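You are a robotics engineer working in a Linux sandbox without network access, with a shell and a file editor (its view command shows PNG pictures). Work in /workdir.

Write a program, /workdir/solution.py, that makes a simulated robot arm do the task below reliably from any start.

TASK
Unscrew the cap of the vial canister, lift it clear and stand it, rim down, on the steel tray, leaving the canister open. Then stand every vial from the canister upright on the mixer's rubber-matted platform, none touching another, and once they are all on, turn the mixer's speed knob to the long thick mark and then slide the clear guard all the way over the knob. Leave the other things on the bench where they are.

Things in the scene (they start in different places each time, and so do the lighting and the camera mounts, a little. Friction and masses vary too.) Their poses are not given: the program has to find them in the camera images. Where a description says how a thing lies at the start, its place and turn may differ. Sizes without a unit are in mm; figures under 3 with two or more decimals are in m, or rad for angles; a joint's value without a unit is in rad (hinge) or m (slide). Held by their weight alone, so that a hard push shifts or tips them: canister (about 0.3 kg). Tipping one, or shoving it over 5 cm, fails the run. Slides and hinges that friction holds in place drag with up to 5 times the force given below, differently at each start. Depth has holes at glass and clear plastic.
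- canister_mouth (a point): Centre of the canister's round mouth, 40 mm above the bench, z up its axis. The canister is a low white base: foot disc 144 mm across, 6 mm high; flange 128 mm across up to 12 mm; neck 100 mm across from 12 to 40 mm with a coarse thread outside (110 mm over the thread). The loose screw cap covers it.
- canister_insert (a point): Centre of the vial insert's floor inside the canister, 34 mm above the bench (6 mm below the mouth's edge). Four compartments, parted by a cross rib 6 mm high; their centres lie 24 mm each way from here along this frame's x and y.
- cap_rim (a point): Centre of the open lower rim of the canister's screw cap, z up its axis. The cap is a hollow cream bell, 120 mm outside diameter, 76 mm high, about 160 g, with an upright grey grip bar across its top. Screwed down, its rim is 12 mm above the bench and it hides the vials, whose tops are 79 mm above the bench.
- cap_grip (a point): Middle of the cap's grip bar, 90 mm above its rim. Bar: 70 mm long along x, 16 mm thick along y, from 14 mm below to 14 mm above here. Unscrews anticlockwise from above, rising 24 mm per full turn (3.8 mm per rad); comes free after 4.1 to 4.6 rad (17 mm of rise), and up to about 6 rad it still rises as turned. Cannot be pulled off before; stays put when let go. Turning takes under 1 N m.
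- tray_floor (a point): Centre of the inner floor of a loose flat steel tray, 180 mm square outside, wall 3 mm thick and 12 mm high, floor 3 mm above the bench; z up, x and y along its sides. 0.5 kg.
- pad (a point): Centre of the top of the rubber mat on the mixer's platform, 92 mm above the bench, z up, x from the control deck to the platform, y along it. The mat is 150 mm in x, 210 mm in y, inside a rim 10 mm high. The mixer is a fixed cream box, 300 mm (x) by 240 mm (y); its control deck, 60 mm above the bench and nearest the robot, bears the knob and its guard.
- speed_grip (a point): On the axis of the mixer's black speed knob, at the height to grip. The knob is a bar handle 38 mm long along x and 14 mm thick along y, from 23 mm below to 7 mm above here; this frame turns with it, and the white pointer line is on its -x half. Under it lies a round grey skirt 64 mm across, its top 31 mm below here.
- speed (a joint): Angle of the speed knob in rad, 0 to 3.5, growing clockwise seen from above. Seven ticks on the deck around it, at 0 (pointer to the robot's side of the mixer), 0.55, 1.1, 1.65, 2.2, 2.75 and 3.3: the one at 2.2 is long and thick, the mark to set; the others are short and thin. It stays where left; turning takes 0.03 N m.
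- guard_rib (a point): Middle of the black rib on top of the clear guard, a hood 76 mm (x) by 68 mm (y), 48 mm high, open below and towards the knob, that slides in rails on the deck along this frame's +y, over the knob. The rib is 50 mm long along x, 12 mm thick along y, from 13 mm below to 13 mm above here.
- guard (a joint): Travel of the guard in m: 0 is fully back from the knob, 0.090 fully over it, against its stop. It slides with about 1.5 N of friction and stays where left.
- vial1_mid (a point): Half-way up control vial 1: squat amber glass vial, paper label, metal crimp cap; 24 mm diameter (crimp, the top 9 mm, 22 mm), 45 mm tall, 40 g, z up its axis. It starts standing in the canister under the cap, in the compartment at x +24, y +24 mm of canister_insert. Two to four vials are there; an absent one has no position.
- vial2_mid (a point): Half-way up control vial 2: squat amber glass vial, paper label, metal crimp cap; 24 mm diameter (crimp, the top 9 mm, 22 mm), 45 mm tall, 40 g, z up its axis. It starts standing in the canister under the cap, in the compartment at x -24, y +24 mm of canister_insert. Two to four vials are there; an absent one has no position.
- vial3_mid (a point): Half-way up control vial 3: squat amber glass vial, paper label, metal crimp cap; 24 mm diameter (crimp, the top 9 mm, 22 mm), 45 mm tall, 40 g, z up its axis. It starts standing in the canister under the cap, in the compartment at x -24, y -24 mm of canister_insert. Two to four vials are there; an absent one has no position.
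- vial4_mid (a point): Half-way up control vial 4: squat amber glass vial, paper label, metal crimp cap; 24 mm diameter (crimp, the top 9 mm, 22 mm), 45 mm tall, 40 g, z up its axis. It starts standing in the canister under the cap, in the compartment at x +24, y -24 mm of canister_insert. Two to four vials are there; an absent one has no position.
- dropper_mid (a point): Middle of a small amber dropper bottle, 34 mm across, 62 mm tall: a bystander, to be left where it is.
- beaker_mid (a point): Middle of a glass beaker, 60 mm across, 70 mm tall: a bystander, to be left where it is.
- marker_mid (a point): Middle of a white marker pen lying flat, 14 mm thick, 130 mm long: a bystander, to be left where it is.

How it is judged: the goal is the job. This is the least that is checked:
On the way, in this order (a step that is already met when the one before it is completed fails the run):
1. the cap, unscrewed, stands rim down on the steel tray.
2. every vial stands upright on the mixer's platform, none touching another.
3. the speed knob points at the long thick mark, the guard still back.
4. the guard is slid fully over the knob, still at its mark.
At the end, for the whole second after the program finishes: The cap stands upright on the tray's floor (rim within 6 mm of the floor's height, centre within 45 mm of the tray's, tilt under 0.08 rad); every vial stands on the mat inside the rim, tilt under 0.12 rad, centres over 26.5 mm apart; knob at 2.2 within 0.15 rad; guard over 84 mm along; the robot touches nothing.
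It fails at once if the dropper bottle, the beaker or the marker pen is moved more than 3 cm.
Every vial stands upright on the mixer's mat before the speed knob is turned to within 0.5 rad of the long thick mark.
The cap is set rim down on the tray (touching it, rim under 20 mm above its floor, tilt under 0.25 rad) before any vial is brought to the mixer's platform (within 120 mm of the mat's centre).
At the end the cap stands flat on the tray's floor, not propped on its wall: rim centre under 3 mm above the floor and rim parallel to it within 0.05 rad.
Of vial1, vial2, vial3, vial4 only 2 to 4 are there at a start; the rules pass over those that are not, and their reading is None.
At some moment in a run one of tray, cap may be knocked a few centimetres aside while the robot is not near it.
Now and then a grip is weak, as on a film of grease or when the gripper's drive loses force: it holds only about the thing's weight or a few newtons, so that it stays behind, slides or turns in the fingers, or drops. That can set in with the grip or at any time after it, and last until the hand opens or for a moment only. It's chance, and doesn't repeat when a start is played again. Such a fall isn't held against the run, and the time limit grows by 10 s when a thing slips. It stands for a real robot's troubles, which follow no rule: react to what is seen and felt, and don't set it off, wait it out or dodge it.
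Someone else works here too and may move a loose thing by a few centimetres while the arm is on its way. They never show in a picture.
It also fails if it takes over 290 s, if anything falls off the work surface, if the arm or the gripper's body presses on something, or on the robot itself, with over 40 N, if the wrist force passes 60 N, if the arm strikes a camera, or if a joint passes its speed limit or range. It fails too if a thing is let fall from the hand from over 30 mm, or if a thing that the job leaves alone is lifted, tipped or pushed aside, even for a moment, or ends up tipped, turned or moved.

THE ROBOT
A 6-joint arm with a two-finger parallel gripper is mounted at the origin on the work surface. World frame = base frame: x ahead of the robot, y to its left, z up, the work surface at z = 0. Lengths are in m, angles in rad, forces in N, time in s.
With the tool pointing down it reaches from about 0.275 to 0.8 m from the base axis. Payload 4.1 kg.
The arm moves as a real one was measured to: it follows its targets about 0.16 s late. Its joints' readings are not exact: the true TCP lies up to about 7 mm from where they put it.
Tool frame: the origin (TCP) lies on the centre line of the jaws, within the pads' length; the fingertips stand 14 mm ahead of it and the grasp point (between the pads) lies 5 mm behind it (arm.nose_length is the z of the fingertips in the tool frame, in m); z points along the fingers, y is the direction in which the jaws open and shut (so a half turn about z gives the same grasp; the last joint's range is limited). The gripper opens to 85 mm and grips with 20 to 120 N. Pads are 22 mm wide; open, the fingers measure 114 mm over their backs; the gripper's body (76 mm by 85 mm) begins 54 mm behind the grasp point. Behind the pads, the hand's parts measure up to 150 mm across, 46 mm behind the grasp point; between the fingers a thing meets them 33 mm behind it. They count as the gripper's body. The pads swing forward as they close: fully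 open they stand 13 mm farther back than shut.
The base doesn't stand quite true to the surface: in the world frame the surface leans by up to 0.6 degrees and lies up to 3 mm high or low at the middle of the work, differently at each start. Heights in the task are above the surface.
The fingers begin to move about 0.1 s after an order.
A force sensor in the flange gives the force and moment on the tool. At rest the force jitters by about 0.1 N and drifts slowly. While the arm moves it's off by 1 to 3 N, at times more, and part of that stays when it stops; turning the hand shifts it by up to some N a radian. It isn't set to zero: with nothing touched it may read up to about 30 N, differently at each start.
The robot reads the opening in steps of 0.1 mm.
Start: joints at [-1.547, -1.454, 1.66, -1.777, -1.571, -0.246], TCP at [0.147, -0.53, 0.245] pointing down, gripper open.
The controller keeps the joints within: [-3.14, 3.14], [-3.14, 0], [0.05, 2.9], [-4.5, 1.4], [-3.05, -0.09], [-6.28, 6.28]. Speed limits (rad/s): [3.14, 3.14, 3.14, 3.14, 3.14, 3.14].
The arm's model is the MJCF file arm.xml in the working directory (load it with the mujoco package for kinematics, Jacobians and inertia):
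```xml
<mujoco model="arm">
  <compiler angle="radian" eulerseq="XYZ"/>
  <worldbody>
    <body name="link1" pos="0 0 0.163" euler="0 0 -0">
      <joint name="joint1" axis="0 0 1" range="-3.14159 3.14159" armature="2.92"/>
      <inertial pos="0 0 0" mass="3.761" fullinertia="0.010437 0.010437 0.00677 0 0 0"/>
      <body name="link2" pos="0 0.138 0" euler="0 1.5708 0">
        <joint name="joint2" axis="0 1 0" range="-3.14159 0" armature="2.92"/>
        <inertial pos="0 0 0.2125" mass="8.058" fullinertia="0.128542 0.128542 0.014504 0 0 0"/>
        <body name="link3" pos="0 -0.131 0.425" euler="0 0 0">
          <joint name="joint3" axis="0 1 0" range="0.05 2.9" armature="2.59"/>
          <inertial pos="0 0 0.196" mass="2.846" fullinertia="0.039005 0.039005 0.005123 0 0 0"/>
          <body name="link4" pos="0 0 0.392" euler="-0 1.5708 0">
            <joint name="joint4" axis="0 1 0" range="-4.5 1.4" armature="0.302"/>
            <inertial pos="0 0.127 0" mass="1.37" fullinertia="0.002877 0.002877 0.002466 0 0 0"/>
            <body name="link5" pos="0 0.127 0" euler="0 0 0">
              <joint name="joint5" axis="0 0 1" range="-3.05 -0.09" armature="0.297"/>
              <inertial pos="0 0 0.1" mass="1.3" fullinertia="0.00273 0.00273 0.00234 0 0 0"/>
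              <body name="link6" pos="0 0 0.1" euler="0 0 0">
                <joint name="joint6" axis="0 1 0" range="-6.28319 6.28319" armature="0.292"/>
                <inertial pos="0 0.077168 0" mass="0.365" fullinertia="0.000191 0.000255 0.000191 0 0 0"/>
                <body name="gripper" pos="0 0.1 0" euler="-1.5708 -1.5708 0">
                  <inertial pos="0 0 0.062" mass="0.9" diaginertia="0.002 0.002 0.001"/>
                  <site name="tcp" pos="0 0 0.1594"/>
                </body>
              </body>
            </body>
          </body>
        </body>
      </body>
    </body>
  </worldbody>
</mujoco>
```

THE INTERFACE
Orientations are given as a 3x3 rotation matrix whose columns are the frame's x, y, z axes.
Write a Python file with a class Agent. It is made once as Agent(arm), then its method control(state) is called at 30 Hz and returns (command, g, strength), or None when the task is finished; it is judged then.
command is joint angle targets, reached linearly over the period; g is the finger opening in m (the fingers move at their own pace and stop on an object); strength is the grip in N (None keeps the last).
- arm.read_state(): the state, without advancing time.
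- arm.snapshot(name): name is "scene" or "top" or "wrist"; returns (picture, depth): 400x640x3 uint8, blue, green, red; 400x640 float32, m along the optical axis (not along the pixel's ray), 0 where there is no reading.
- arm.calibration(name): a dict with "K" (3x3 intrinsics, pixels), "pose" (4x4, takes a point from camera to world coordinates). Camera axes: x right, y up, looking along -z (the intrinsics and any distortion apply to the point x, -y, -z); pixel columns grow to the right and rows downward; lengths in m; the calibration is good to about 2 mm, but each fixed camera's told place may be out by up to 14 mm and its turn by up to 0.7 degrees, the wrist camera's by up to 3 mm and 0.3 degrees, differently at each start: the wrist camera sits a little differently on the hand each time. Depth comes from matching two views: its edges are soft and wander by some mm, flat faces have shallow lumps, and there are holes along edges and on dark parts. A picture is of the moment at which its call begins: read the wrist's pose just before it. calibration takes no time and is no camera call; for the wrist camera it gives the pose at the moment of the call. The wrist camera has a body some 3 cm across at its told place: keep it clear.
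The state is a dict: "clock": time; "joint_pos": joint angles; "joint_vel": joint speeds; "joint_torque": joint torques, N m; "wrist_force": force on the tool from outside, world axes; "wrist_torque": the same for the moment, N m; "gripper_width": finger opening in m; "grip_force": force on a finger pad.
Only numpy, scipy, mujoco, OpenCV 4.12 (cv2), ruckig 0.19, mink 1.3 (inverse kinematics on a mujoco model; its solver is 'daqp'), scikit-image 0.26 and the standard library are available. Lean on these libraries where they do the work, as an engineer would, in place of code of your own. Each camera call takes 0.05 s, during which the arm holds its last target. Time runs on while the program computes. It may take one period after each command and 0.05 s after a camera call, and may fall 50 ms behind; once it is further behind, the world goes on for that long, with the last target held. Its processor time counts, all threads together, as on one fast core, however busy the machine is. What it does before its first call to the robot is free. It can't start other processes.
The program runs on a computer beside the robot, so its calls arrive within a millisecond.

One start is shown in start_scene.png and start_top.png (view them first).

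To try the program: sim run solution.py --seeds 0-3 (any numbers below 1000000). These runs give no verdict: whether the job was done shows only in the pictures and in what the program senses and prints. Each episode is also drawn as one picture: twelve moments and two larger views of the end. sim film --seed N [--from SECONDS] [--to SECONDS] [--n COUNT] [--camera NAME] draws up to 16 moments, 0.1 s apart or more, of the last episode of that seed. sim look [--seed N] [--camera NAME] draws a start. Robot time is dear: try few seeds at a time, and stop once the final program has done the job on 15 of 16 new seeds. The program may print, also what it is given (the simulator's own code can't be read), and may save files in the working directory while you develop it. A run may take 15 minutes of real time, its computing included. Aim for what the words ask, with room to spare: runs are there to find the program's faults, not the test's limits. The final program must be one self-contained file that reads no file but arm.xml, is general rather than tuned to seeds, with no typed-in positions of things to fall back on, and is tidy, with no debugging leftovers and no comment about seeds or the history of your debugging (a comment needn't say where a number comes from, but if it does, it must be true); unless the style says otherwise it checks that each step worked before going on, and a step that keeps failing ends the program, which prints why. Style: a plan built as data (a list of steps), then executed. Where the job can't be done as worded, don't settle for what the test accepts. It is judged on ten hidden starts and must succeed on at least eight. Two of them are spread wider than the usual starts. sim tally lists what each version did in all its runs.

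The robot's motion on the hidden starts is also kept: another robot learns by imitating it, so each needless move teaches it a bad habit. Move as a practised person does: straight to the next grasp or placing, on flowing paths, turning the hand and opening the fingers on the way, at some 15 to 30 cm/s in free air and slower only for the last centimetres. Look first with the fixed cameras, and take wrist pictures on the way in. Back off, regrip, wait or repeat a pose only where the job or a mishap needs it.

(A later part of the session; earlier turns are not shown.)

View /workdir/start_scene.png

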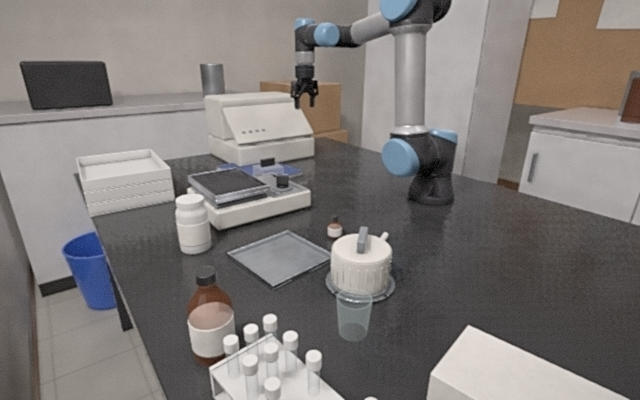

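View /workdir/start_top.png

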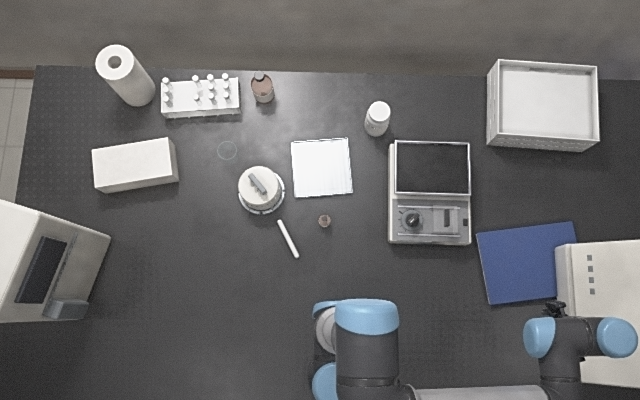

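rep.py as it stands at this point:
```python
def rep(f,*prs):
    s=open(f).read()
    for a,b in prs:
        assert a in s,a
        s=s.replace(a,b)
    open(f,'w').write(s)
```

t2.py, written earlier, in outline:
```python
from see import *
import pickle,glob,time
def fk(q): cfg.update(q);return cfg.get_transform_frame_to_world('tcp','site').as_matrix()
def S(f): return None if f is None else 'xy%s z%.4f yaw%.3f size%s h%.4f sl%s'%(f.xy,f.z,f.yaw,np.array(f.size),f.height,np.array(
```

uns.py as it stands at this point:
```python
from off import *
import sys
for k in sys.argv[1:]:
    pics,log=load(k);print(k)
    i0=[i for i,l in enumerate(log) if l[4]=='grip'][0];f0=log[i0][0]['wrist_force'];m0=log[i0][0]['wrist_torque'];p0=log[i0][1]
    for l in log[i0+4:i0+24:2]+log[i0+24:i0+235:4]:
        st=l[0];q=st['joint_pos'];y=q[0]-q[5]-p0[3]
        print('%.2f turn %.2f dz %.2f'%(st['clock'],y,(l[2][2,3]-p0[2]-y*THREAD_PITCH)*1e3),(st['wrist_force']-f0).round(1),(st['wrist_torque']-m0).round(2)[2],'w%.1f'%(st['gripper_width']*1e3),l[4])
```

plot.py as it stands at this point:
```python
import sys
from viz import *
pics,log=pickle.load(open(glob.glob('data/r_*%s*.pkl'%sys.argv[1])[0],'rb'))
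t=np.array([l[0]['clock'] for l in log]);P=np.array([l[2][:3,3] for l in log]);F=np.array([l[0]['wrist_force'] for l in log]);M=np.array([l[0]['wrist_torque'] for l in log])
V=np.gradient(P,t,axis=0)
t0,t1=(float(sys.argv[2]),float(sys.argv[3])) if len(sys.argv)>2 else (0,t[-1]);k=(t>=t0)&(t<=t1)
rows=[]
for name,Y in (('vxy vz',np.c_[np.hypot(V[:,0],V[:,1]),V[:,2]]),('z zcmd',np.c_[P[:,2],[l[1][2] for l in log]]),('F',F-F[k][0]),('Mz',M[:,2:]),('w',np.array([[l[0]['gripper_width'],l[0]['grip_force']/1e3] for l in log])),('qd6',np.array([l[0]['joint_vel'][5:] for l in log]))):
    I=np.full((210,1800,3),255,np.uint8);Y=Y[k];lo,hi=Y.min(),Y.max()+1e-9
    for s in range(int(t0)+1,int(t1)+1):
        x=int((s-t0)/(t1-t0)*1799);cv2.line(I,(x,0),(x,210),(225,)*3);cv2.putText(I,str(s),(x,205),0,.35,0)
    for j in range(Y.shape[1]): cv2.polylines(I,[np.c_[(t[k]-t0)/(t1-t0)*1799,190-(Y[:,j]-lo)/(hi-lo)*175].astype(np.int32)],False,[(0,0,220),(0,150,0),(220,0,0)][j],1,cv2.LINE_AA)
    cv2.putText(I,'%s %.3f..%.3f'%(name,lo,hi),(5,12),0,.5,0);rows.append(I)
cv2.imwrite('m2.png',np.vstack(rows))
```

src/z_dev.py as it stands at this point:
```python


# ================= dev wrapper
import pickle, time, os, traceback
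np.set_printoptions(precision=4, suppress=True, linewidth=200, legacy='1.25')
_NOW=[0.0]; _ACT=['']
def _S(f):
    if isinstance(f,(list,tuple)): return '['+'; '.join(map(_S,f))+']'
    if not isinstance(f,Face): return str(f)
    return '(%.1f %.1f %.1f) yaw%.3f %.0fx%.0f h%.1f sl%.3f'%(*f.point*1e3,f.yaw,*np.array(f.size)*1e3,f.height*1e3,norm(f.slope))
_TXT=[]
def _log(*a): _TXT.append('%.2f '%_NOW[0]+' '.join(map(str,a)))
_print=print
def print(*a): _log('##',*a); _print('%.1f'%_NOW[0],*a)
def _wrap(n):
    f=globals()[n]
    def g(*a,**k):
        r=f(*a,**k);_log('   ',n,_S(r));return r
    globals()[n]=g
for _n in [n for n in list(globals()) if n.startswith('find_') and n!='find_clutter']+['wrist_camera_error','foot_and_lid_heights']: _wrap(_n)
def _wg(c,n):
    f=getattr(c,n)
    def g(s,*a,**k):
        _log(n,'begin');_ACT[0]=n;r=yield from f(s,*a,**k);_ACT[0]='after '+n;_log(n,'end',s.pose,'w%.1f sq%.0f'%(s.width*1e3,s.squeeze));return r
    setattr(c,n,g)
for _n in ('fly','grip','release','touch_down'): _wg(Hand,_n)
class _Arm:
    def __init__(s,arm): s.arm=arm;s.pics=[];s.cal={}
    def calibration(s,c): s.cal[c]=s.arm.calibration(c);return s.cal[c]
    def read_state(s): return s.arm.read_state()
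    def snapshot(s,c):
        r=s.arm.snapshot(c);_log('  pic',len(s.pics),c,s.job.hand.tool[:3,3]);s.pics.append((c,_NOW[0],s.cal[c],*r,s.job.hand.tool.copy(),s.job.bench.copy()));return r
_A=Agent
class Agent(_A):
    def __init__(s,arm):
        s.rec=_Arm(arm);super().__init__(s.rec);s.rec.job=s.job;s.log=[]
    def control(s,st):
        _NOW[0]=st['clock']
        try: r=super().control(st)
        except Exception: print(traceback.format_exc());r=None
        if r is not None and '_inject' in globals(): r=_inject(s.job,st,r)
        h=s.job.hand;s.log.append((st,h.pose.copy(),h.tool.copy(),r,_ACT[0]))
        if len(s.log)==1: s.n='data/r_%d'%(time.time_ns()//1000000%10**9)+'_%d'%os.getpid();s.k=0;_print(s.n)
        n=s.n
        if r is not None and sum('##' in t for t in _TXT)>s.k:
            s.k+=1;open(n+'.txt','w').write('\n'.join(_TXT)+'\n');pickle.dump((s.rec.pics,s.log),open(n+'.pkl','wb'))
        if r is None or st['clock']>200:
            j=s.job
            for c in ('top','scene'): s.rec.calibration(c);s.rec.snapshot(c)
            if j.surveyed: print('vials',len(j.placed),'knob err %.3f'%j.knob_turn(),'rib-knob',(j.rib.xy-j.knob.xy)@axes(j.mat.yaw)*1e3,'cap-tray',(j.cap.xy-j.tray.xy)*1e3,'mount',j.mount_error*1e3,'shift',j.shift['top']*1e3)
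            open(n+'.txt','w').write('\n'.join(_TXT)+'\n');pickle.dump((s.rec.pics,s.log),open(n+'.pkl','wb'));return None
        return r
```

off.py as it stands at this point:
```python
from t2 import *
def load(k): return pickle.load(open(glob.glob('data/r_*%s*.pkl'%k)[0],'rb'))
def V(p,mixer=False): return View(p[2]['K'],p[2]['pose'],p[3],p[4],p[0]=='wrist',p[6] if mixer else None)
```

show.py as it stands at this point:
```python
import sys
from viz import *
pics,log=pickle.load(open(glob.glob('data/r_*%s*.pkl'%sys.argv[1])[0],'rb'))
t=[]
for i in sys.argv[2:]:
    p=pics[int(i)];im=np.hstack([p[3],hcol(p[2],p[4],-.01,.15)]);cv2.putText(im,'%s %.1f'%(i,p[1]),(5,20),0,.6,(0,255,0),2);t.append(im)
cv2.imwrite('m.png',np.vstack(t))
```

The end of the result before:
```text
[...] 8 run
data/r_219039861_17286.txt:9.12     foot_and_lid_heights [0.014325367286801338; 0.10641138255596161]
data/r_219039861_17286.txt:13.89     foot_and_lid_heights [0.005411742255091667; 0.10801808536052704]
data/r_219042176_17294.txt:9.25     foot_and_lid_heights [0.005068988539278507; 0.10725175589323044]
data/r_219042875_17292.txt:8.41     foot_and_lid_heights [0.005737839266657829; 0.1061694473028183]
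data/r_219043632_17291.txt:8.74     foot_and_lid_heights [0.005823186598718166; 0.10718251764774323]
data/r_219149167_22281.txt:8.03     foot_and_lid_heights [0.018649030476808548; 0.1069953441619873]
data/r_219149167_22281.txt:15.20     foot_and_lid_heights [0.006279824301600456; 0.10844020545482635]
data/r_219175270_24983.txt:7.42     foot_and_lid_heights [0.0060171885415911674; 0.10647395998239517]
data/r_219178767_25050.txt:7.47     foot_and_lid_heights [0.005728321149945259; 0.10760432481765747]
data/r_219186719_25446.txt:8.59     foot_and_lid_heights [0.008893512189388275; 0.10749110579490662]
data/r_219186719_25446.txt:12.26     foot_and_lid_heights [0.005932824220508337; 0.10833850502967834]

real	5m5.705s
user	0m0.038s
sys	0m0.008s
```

```bash
cd /workdir; python - <<'E'
from rep import rep
rep('src/z_dev.py',("pickle.dump((s.rec.pics,s.log),open(n+'.pkl','wb'))","_dump(s,n)"),("_A=Agent","""def _dump(s,n):
    pickle.dump((None,s.log),open(n+'.pkl','wb'))
    for i in range(getattr(s,'saved',0)//20*20,len(s.rec.pics),20): pickle.dump(s.rec.pics[i:i+20],open(n+'.p%03d'%i,'wb'))
    s.saved=len(s.rec.pics)
_A=Agent"""))
open('off.py','w').write('''from t2 import *
def load(k):
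    f=glob.glob('data/r_*%s*.pkl'%k)[0]
    try: pics,log=pickle.load(open(f,'rb'))
    except Exception:
        u=pickle._Unpickler(open(f,'rb'))
        try: u.load()
        except Exception: pass
        M=[v for v in u.memo.values() if isinstance(v,tuple)]
        pics=[v for v in M if len(v)==7 and isinstance(v[0],str)];log=[v for v in M if len(v)==5 and isinstance(v[0],dict)]
    if pics is None: pics=sum((pickle.load(open(g,'rb')) for g in sorted(glob.glob(f[:-3]+'p[0-9]*'))),[])
    return pics,log
def V(p,mixer=False): return View(p[2]['K'],p[2]['pose'],p[3],p[4],p[0]=='wrist',p[6] if mixer else None)
KEYS=[f[7:-4] for f in sorted(glob.glob('data/r_*.pkl'))]
''')
for f in ('show.py','plot.py'): rep(f,("pics,log=pickle.load(open(glob.glob('data/r_*%s*.pkl'%sys.argv[1])[0],'rb'))","from off import load\npics,log=load(sys.argv[1])"))
E
sed -i 's/i0+235:4/i0+125:3/' uns.py; python uns.py 22281 17291; head -45 data/*22281.txt; head -20 data/*17294.txt; grep -B8 -A14 '##.*slip' data/*17292.txt; python plot.py 17292 15 26
```

View /workdir/m2.png

```text
22281
4.73 turn 0.00 dz 1.36 [ 0.1 -1.3  0.1] -0.02 w38.5 grip
4.80 turn 0.00 dz 0.56 [-0.1 -0.5  0.6] -0.01 w28.7 grip
4.87 turn 0.00 dz 0.23 [ 0.3 -0.   0.7] -0.01 w18.7 grip
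4.93 turn 0.00 dz 0.35 [-0.1 -0.3  4.8] 0.0 w14.7 after grip
5.00 turn 0.00 dz 0.37 [0.8 0.1 2.5] -0.01 w14.7 after grip
5.07 turn 0.00 dz 0.39 [0.2 0.4 1.3] -0.01 w14.7 after grip
5.13 turn 0.01 dz 0.37 [-0.4  0.4  0.5] -0.02 w14.7 after grip
5.20 turn 0.04 dz 0.33 [-0.8  0.2 -0.2] 0.0 w14.7 after grip
5.27 turn 0.09 dz 0.27 [-0.2 -0.6 -1.4] 0.01 w14.7 after grip
5.33 turn 0.16 dz 0.25 [ 0.7 -0.7 -1.7] 0.03 w14.7 after grip
5.40 turn 0.25 dz 0.26 [ 1.5 -0.1 -1.5] 0.03 w14.7 after grip
5.50 turn 0.42 dz 0.27 [-1.   0.8 -1.3] 0.05 w14.7 after grip
5.60 turn 0.61 dz 0.27 [ 0.7  1.  -0.8] 0.11 w14.7 after grip
5.70 turn 0.79 dz 0.26 [ 0.8  0.2 -2.5] 0.14 w14.7 after grip
5.80 turn 0.98 dz 0.26 [ 0.9  1.4 -2.3] 0.14 w14.7 after grip
5.90 turn 1.17 dz 0.24 [ 1.5  2.3 -2.8] 0.11 w14.7 after grip
6.00 turn 1.36 dz 0.24 [ 1.4  2.4 -2.1] 0.13 w14.7 after grip
6.10 turn 1.55 dz 0.09 [ 0.8  3.6 -4.2] 0.12 w14.7 after grip
6.20 turn 1.74 dz 0.04 [ 0.4  4.5 -6. ] 0.12 w14.7 after grip
6.30 turn 1.93 dz -0.01 [-0.6  3.3 -5.6] 0.16 w14.7 after grip
6.40 turn 2.12 dz -0.04 [-1.1  4.  -6. ] 0.13 w14.7 after grip
6.50 turn 2.31 dz -0.04 [ 1.   5.7 -5. ] 0.09 w14.7 after grip
6.60 turn 2.50 dz -0.04 [-1.5  4.7 -6.1] 0.08 w14.7 after grip
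6.70 turn 2.69 dz -0.04 [-1.2  4.  -6.5] 0.05 w14.7 after grip
6.80 turn 2.88 dz -0.04 [-2.3  3.7 -6.1] 0.03 w14.7 after grip
6.90 turn 3.07 dz -0.04 [-2.   4.2 -5.8] -0.01 w14.7 after grip
7.00 turn 3.26 dz -0.04 [-4.8  3.7 -5.3] -0.06 w14.7 after grip
7.10 turn 3.45 dz -0.04 [-2.8  2.6 -6.5] -0.07 w14.7 after grip
7.20 turn 3.64 dz -0.04 [-3.   2.5 -6.6] -0.12 w14.7 after grip
7.30 turn 3.83 dz -0.05 [-3.9  2.  -5.5] -0.13 w14.7 after grip
7.40 turn 4.02 dz -0.04 [-3.9  1.7 -5.4] -0.15 w14.7 after grip
7.50 turn 4.21 dz -0.04 [-4.2  0.7 -6.2] -0.15 w14.7 after grip
7.60 turn 4.40 dz -0.05 [-4.3  1.2 -5.9] -0.17 w14.7 after grip
7.70 turn 4.59 dz -0.05 [-3.6  0.9 -5.4] -0.17 w14.7 after grip
7.80 turn 4.77 dz -0.04 [-3.5  0.6 -6.6] -0.19 w14.7 after grip
7.90 turn 4.91 dz -0.04 [-2.9  0.8 -6.5] -0.17 w14.7 after grip
8.00 turn 4.99 dz -0.03 [-3.2 -0.  -6.1] -0.19 w14.7 after grip
8.15 turn 5.04 dz -0.05 [-3.3 -0.1 -5.8] -0.17 w14.7 after grip
8.25 turn 5.05 dz -0.59 [-3.1 -0.3 -4.9] -0.18 w14.7 after grip
8.35 turn 5.05 dz -3.06 [-3.9 -0.5 -5.5] -0.18 w14.7 after grip
8.45 turn 5.05 dz -6.62 [-2.9 -0.3 -6.3] -0.19 w14.7 after grip
8.55 turn 5.05 dz -10.16 [-3.4 -0.7 -5.7] -0.17 w14.7 release
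8.65 turn 5.05 dz -11.92 [-3.5  0.6  0.6] -0.16 w18.3 release
8.75 turn 5.05 dz -12.08 [-3.1  0.3  0.8] -0.16 w33.0 release
17291
5.44 turn -0.00 dz 1.50 [1.2 1.  0.9] 0.01 w38.5 grip
5.51 turn -0.00 dz 0.61 [0.7 1.3 1.2] -0.0 w28.7 grip
5.58 turn -0.00 dz 0.25 [0.3 1.4 1. ] 0.01 w18.7 grip
5.64 turn -0.00 dz 0.36 [-0.3  0.9  3.7] -0.0 w14.7 after grip
5.71 turn 0.00 dz 0.39 [0.9 1.3 2.3] -0.02 w14.7 after grip
5.78 turn 0.00 dz 0.40 [0.7 1.2 1.8] -0.03 w14.7 after grip
5.84 turn 0.01 dz 0.39 [0.5 0.4 1.3] -0.03 w14.7 after grip
5.91 turn 0.04 dz 0.35 [0.7 0.7 1. ] -0.02 w14.7 after grip
5.97 turn 0.09 dz 0.28 [ 0.3  0.1 -0.4] -0.02 w14.7 after grip
6.04 turn 0.16 dz 0.22 [ 1.2  1.3 -0.2] -0.01 w14.7 after grip
6.11 turn 0.25 dz 0.21 [ 1.   0.6 -0.7] -0.04 w14.7 after grip
6.21 turn 0.42 dz 0.22 [ 0.6  2.4 -0.4] -0.06 w14.7 after grip
6.31 turn 0.61 dz 0.23 [ 0.2  2.2 -0. ] -0.07 w14.7 after grip
6.41 turn 0.79 dz 0.29 [ 1.4  1.1 -0.6] -0.12 w14.7 after grip
6.51 turn 0.98 dz 0.28 [ 0.2  2.1 -0.6] -0.14 w14.7 after grip
6.61 turn 1.17 dz 0.29 [1.6 2.1 1.3] -0.12 w14.7 after grip
6.71 turn 1.36 dz 0.28 [ 0.3  2.9 -1.5] -0.12 w14.7 after grip
6.81 turn 1.55 dz 0.29 [-0.5  2.1 -0. ] -0.12 w14.7 after grip
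6.91 turn 1.74 dz 0.29 [-1.2  3.5 -0.5] -0.11 w14.7 after grip
7.01 turn 1.93 dz 0.28 [-1.2  3.6 -0.9] -0.09 w14.7 after grip
7.11 turn 2.12 dz 0.29 [-1.4  3.3 -0.3] -0.08 w14.7 after grip
7.21 turn 2.31 dz 0.29 [-2.   2.6 -0.5] -0.05 w14.7 after grip
7.31 turn 2.50 dz 0.28 [-2.1  3.4  0.3] -0.02 w14.7 after grip
7.41 turn 2.69 dz 0.28 [-3.4  2.5 -0.3] 0.03 w14.7 after grip
7.51 turn 2.88 dz 0.25 [-4.5  2.  -0.6] 0.03 w14.7 after grip
7.61 turn 3.07 dz 0.24 [-3.   2.4 -0.6] 0.07 w14.7 after grip
7.71 turn 3.26 dz 0.20 [-3.3  1.4 -0.5] 0.1 w14.7 after grip
7.81 turn 3.45 dz 0.19 [-3.   1.2 -0.4] 0.11 w14.7 after grip
7.91 turn 3.64 dz 0.17 [-3.8  1.2 -1.4] 0.15 w14.7 after grip
8.01 turn 3.83 dz 0.18 [-4.2 -0.8 -0.3] 0.16 w14.7 after grip
8.11 turn 4.02 dz 0.15 [-3.8 -0.  -1.5] 0.19 w14.7 after grip
8.21 turn 4.21 dz 0.17 [-3.7 -0.7 -1. ] 0.19 w14.7 after grip
8.31 turn 4.40 dz 0.16 [-3.2 -1.1 -0.4] 0.2 w14.7 after grip
8.41 turn 4.59 dz 0.17 [-3.2 -0.4 -0.9] 0.18 w14.7 after grip
8.51 turn 4.77 dz 0.23 [-1.9 -1.  -0.1] 0.18 w14.7 after grip
8.61 turn 4.91 dz 0.23 [-1.  -1.4 -0.7] 0.2 w14.7 after grip
8.71 turn 4.99 dz 0.24 [-0.4 -1.3 -1.4] 0.16 w14.7 after grip
8.86 turn 5.04 dz 0.23 [-0.5 -1.  -1.2] 0.16 w14.7 fly
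8.96 turn 5.05 dz 0.87 [-0.2 -0.7 -1.6] 0.17 w14.7 fly
9.06 turn 5.05 dz 6.31 [-0.5 -0.4 -2.6] 0.16 w14.7 fly
9.16 turn 5.05 dz 19.72 [ 0.5 -0.8 -1.7] 0.17 w14.7 fly
9.26 turn 5.05 dz 37.24 [-1.1 -1.4 -2.1] 0.17 w14.7 fly
9.36 turn 5.05 dz 51.78 [-1.9 -0.8  0.3] 0.17 w14.7 fly
9.46 turn 5.05 dz 58.76 [-2.5 -0.4 -0.2] 0.17 w14.7 fly
0.00   pic 0 top [ 0.1466 -0.5301  0.2453]
0.00   pic 1 scene [ 0.1466 -0.5301  0.2453]
0.00     find_cap (433.7 251.4 128.0) yaw1.252 71x22 h115.7 sl0.057
0.00     find_cap None
0.00     find_tray (720.0 117.0 15.0) yaw0.470 0x0 h952.3 sl0.000
0.00     find_mixer [(633.9 -280.0 104.3) yaw-0.100 0x0 h0.0 sl0.000; (481.1 -207.0 105.0) yaw-0.369 32x20 h90.4 sl0.000]
0.00   pic 2 wrist [ 0.1466 -0.5301  0.2453]
0.00     wrist_camera_error [ 0.0008 -0.0002  0.    ]
0.52 fly begin
3.78   pic 3 wrist [0.4259 0.2277 0.1987]
3.78     find_cap (421.1 243.9 117.0) yaw1.162 69x14 h116.1 sl0.011
4.60 fly end [ 0.4211  0.2439  0.109  -1.98    0.      0.    ] w42.0 sq0
4.60 grip begin
4.90 grip end [ 0.4211  0.2439  0.109  -1.98    0.      0.    ] w14.7 sq62
8.03   pic 4 wrist [0.4208 0.2438 0.1281]
8.03     foot_and_lid_heights [0.018649030476808548; 0.1069953441619873]
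8.52 release begin
8.78 release end [0.4211 0.2439 0.116  3.07   0.     0.    ] w38.0 sq0
8.78 ## Trying again to open the canister: the cap has not come free.
9.38 fly begin
9.62   pic 5 wrist [0.4209 0.2438 0.1195]
9.62     find_cap (420.4 244.4 121.3) yaw-0.081 68x15 h120.2 sl0.006
12.20 fly end [ 0.4204  0.2444  0.1133 -0.0809  0.      0.    ] w42.0 sq0
12.20 grip begin
12.50 grip end [ 0.4204  0.2444  0.1133 -0.0809  0.      0.    ] w14.7 sq63
15.20   pic 6 wrist [0.4203 0.2443 0.1305]
15.20     foot_and_lid_heights [0.006279824301600456; 0.10844020545482635]
15.20 fly begin
16.68   pic 7 wrist [0.6011 0.1599 0.1866]
16.68     find_tray (710.4 106.5 3.0) yaw0.470 0x0 h390.3 sl0.000
17.10   pic 8 wrist [0.6877 0.1189 0.1862]
17.10     find_tray (692.4 100.5 3.5) yaw0.470 0x0 h293.1 sl0.000
18.12 fly end [0.6924 0.1005 0.104  4.1408 0.     0.    ] w14.7 sq62
18.12 touch_down begin
18.45 touch_down end [0.6924 0.1005 0.1006 4.1408 0.     0.    ] w14.7 sq62
18.45 release begin
18.72 release end [0.6924 0.1005 0.1006 4.1408 0.     0.    ] w38.0 sq0
18.72   pic 9 wrist [0.6924 0.1005 0.1005]
18.72     find_cap (691.3 98.6 107.8) yaw0.997 70x15 h107.2 sl0.010
18.72   pic 10 top [0.6924 0.1005 0.1005]
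18.72     find_vials [(448.3 224.8 81.1) yaw-0.241 19x15 h69.0 sl0.000; (428.8 274.0 81.9) yaw0.833 20x14 h70.0 sl0.000; (402.8 211.7 79.5) yaw0.622 20x16 h67.1 sl0.000]
18.72 fly begin
19.95   pic 11 wrist [0.5559 0.1706 0.1649]
19.95     find_vials [(404.5 213.8 80.6) yaw-1.007 22x21 h79.0 sl0.000; (450.5 229.2 80.1) yaw-0.683 21x19 h79.0 sl0.000; (434.2 274.1 80.2) yaw-1.258 23x19 h79.2 sl0.000]
20.40   pic 12 wrist [0.4666 0.2175 0.154 ]
0.00   pic 0 top [ 0.1466 -0.5301  0.2453]
0.00   pic 1 scene [ 0.1466 -0.5301  0.2453]
0.00     find_cap None
0.00     find_cap None
0.00     find_tray (342.0 324.0 10.1) yaw1.430 0x0 h872.2 sl0.000
0.00     find_mixer [(597.7 -317.0 99.8) yaw-0.154 0x0 h0.0 sl0.000; (456.1 -244.8 99.5) yaw-0.512 35x22 h91.6 sl0.000]
0.00 ## Trying again to survey the bench: the cap is not to be seen.
1.85   pic 2 top [ 0.1466 -0.5301  0.2453]
1.85   pic 3 scene [ 0.1466 -0.5301  0.2453]
1.85     find_cap (525.3 204.7 124.7) yaw-1.038 73x30 h117.3 sl0.027
1.85     find_cap (543.4 218.1 116.5) yaw-1.123 67x39 h118.5 sl0.106
1.85     find_tray (342.0 324.0 10.7) yaw1.430 0x0 h873.5 sl0.000
1.85     find_mixer [(598.9 -317.3 99.8) yaw-0.155 0x0 h0.0 sl0.000; (453.0 -249.8 99.3) yaw-0.391 40x28 h91.3 sl0.000]
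1.85   pic 4 wrist [ 0.1466 -0.5301  0.2453]
1.85     wrist_camera_error [ 0.0001 -0.0024  0.    ]
2.03 fly begin
5.30   pic 5 wrist [0.5171 0.1872 0.1929]
5.30     find_cap (530.0 206.4 117.3) yaw-1.162 68x16 h116.2 sl0.006
5.82 fly end [ 0.53    0.2064  0.1093 -1.162   0.      0.    ] w42.0 sq0
5.82 grip begin
17.31     find_vials [(633.4 -310.4 143.1) yaw-1.498 23x20 h135.3 sl0.000]
17.31 fly begin
19.59   pic 14 wrist [0.6157 0.1197 0.165 ]
19.59     find_vials [(615.1 143.0 85.9) yaw-1.428 21x19 h78.5 sl0.000]
20.18 fly end [0.6151 0.143  0.0709 4.9919 0.     0.    ] w44.0 sq0
20.18 grip begin
20.44 grip end [0.6151 0.143  0.0709 4.9919 0.     0.    ] w22.6 sq30
20.44 fly begin
20.91 ## Trying again to load the vials: the vial slipped.
21.57 fly begin
22.07   pic 15 wrist [0.6286 0.166  0.1616]
22.07     find_vials [(615.4 144.2 86.1) yaw0.423 21x20 h78.6 sl0.000; (638.6 186.3 86.0) yaw0.516 22x20 h78.5 sl0.000]
22.62 fly end [0.6386 0.1863 0.071  4.9919 0.     0.    ] w44.0 sq0
22.62 grip begin
22.88 grip end [0.6386 0.1863 0.071  4.9919 0.     0.    ] w22.6 sq30
22.88 fly begin
25.05   pic 16 wrist [ 0.5866 -0.2114  0.151 ]
25.05     find_mat (604.9 -288.7 98.3) yaw0.004 0x0 h0.0 sl0.000
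25.05     find_knob (450.4 -229.8 111.7) yaw-0.555 38x14 h104.3 sl0.000
25.50   pic 17 wrist [ 0.5776 -0.2967  0.1516]
25.50     find_mat (600.9 -280.8 98.4) yaw0.004 0x0 h0.0 sl0.000
25.50     find_knob None
26.15 fly end [ 0.571  -0.3109  0.1327  4.9919  0.      0.    ] w22.6 sq30
```

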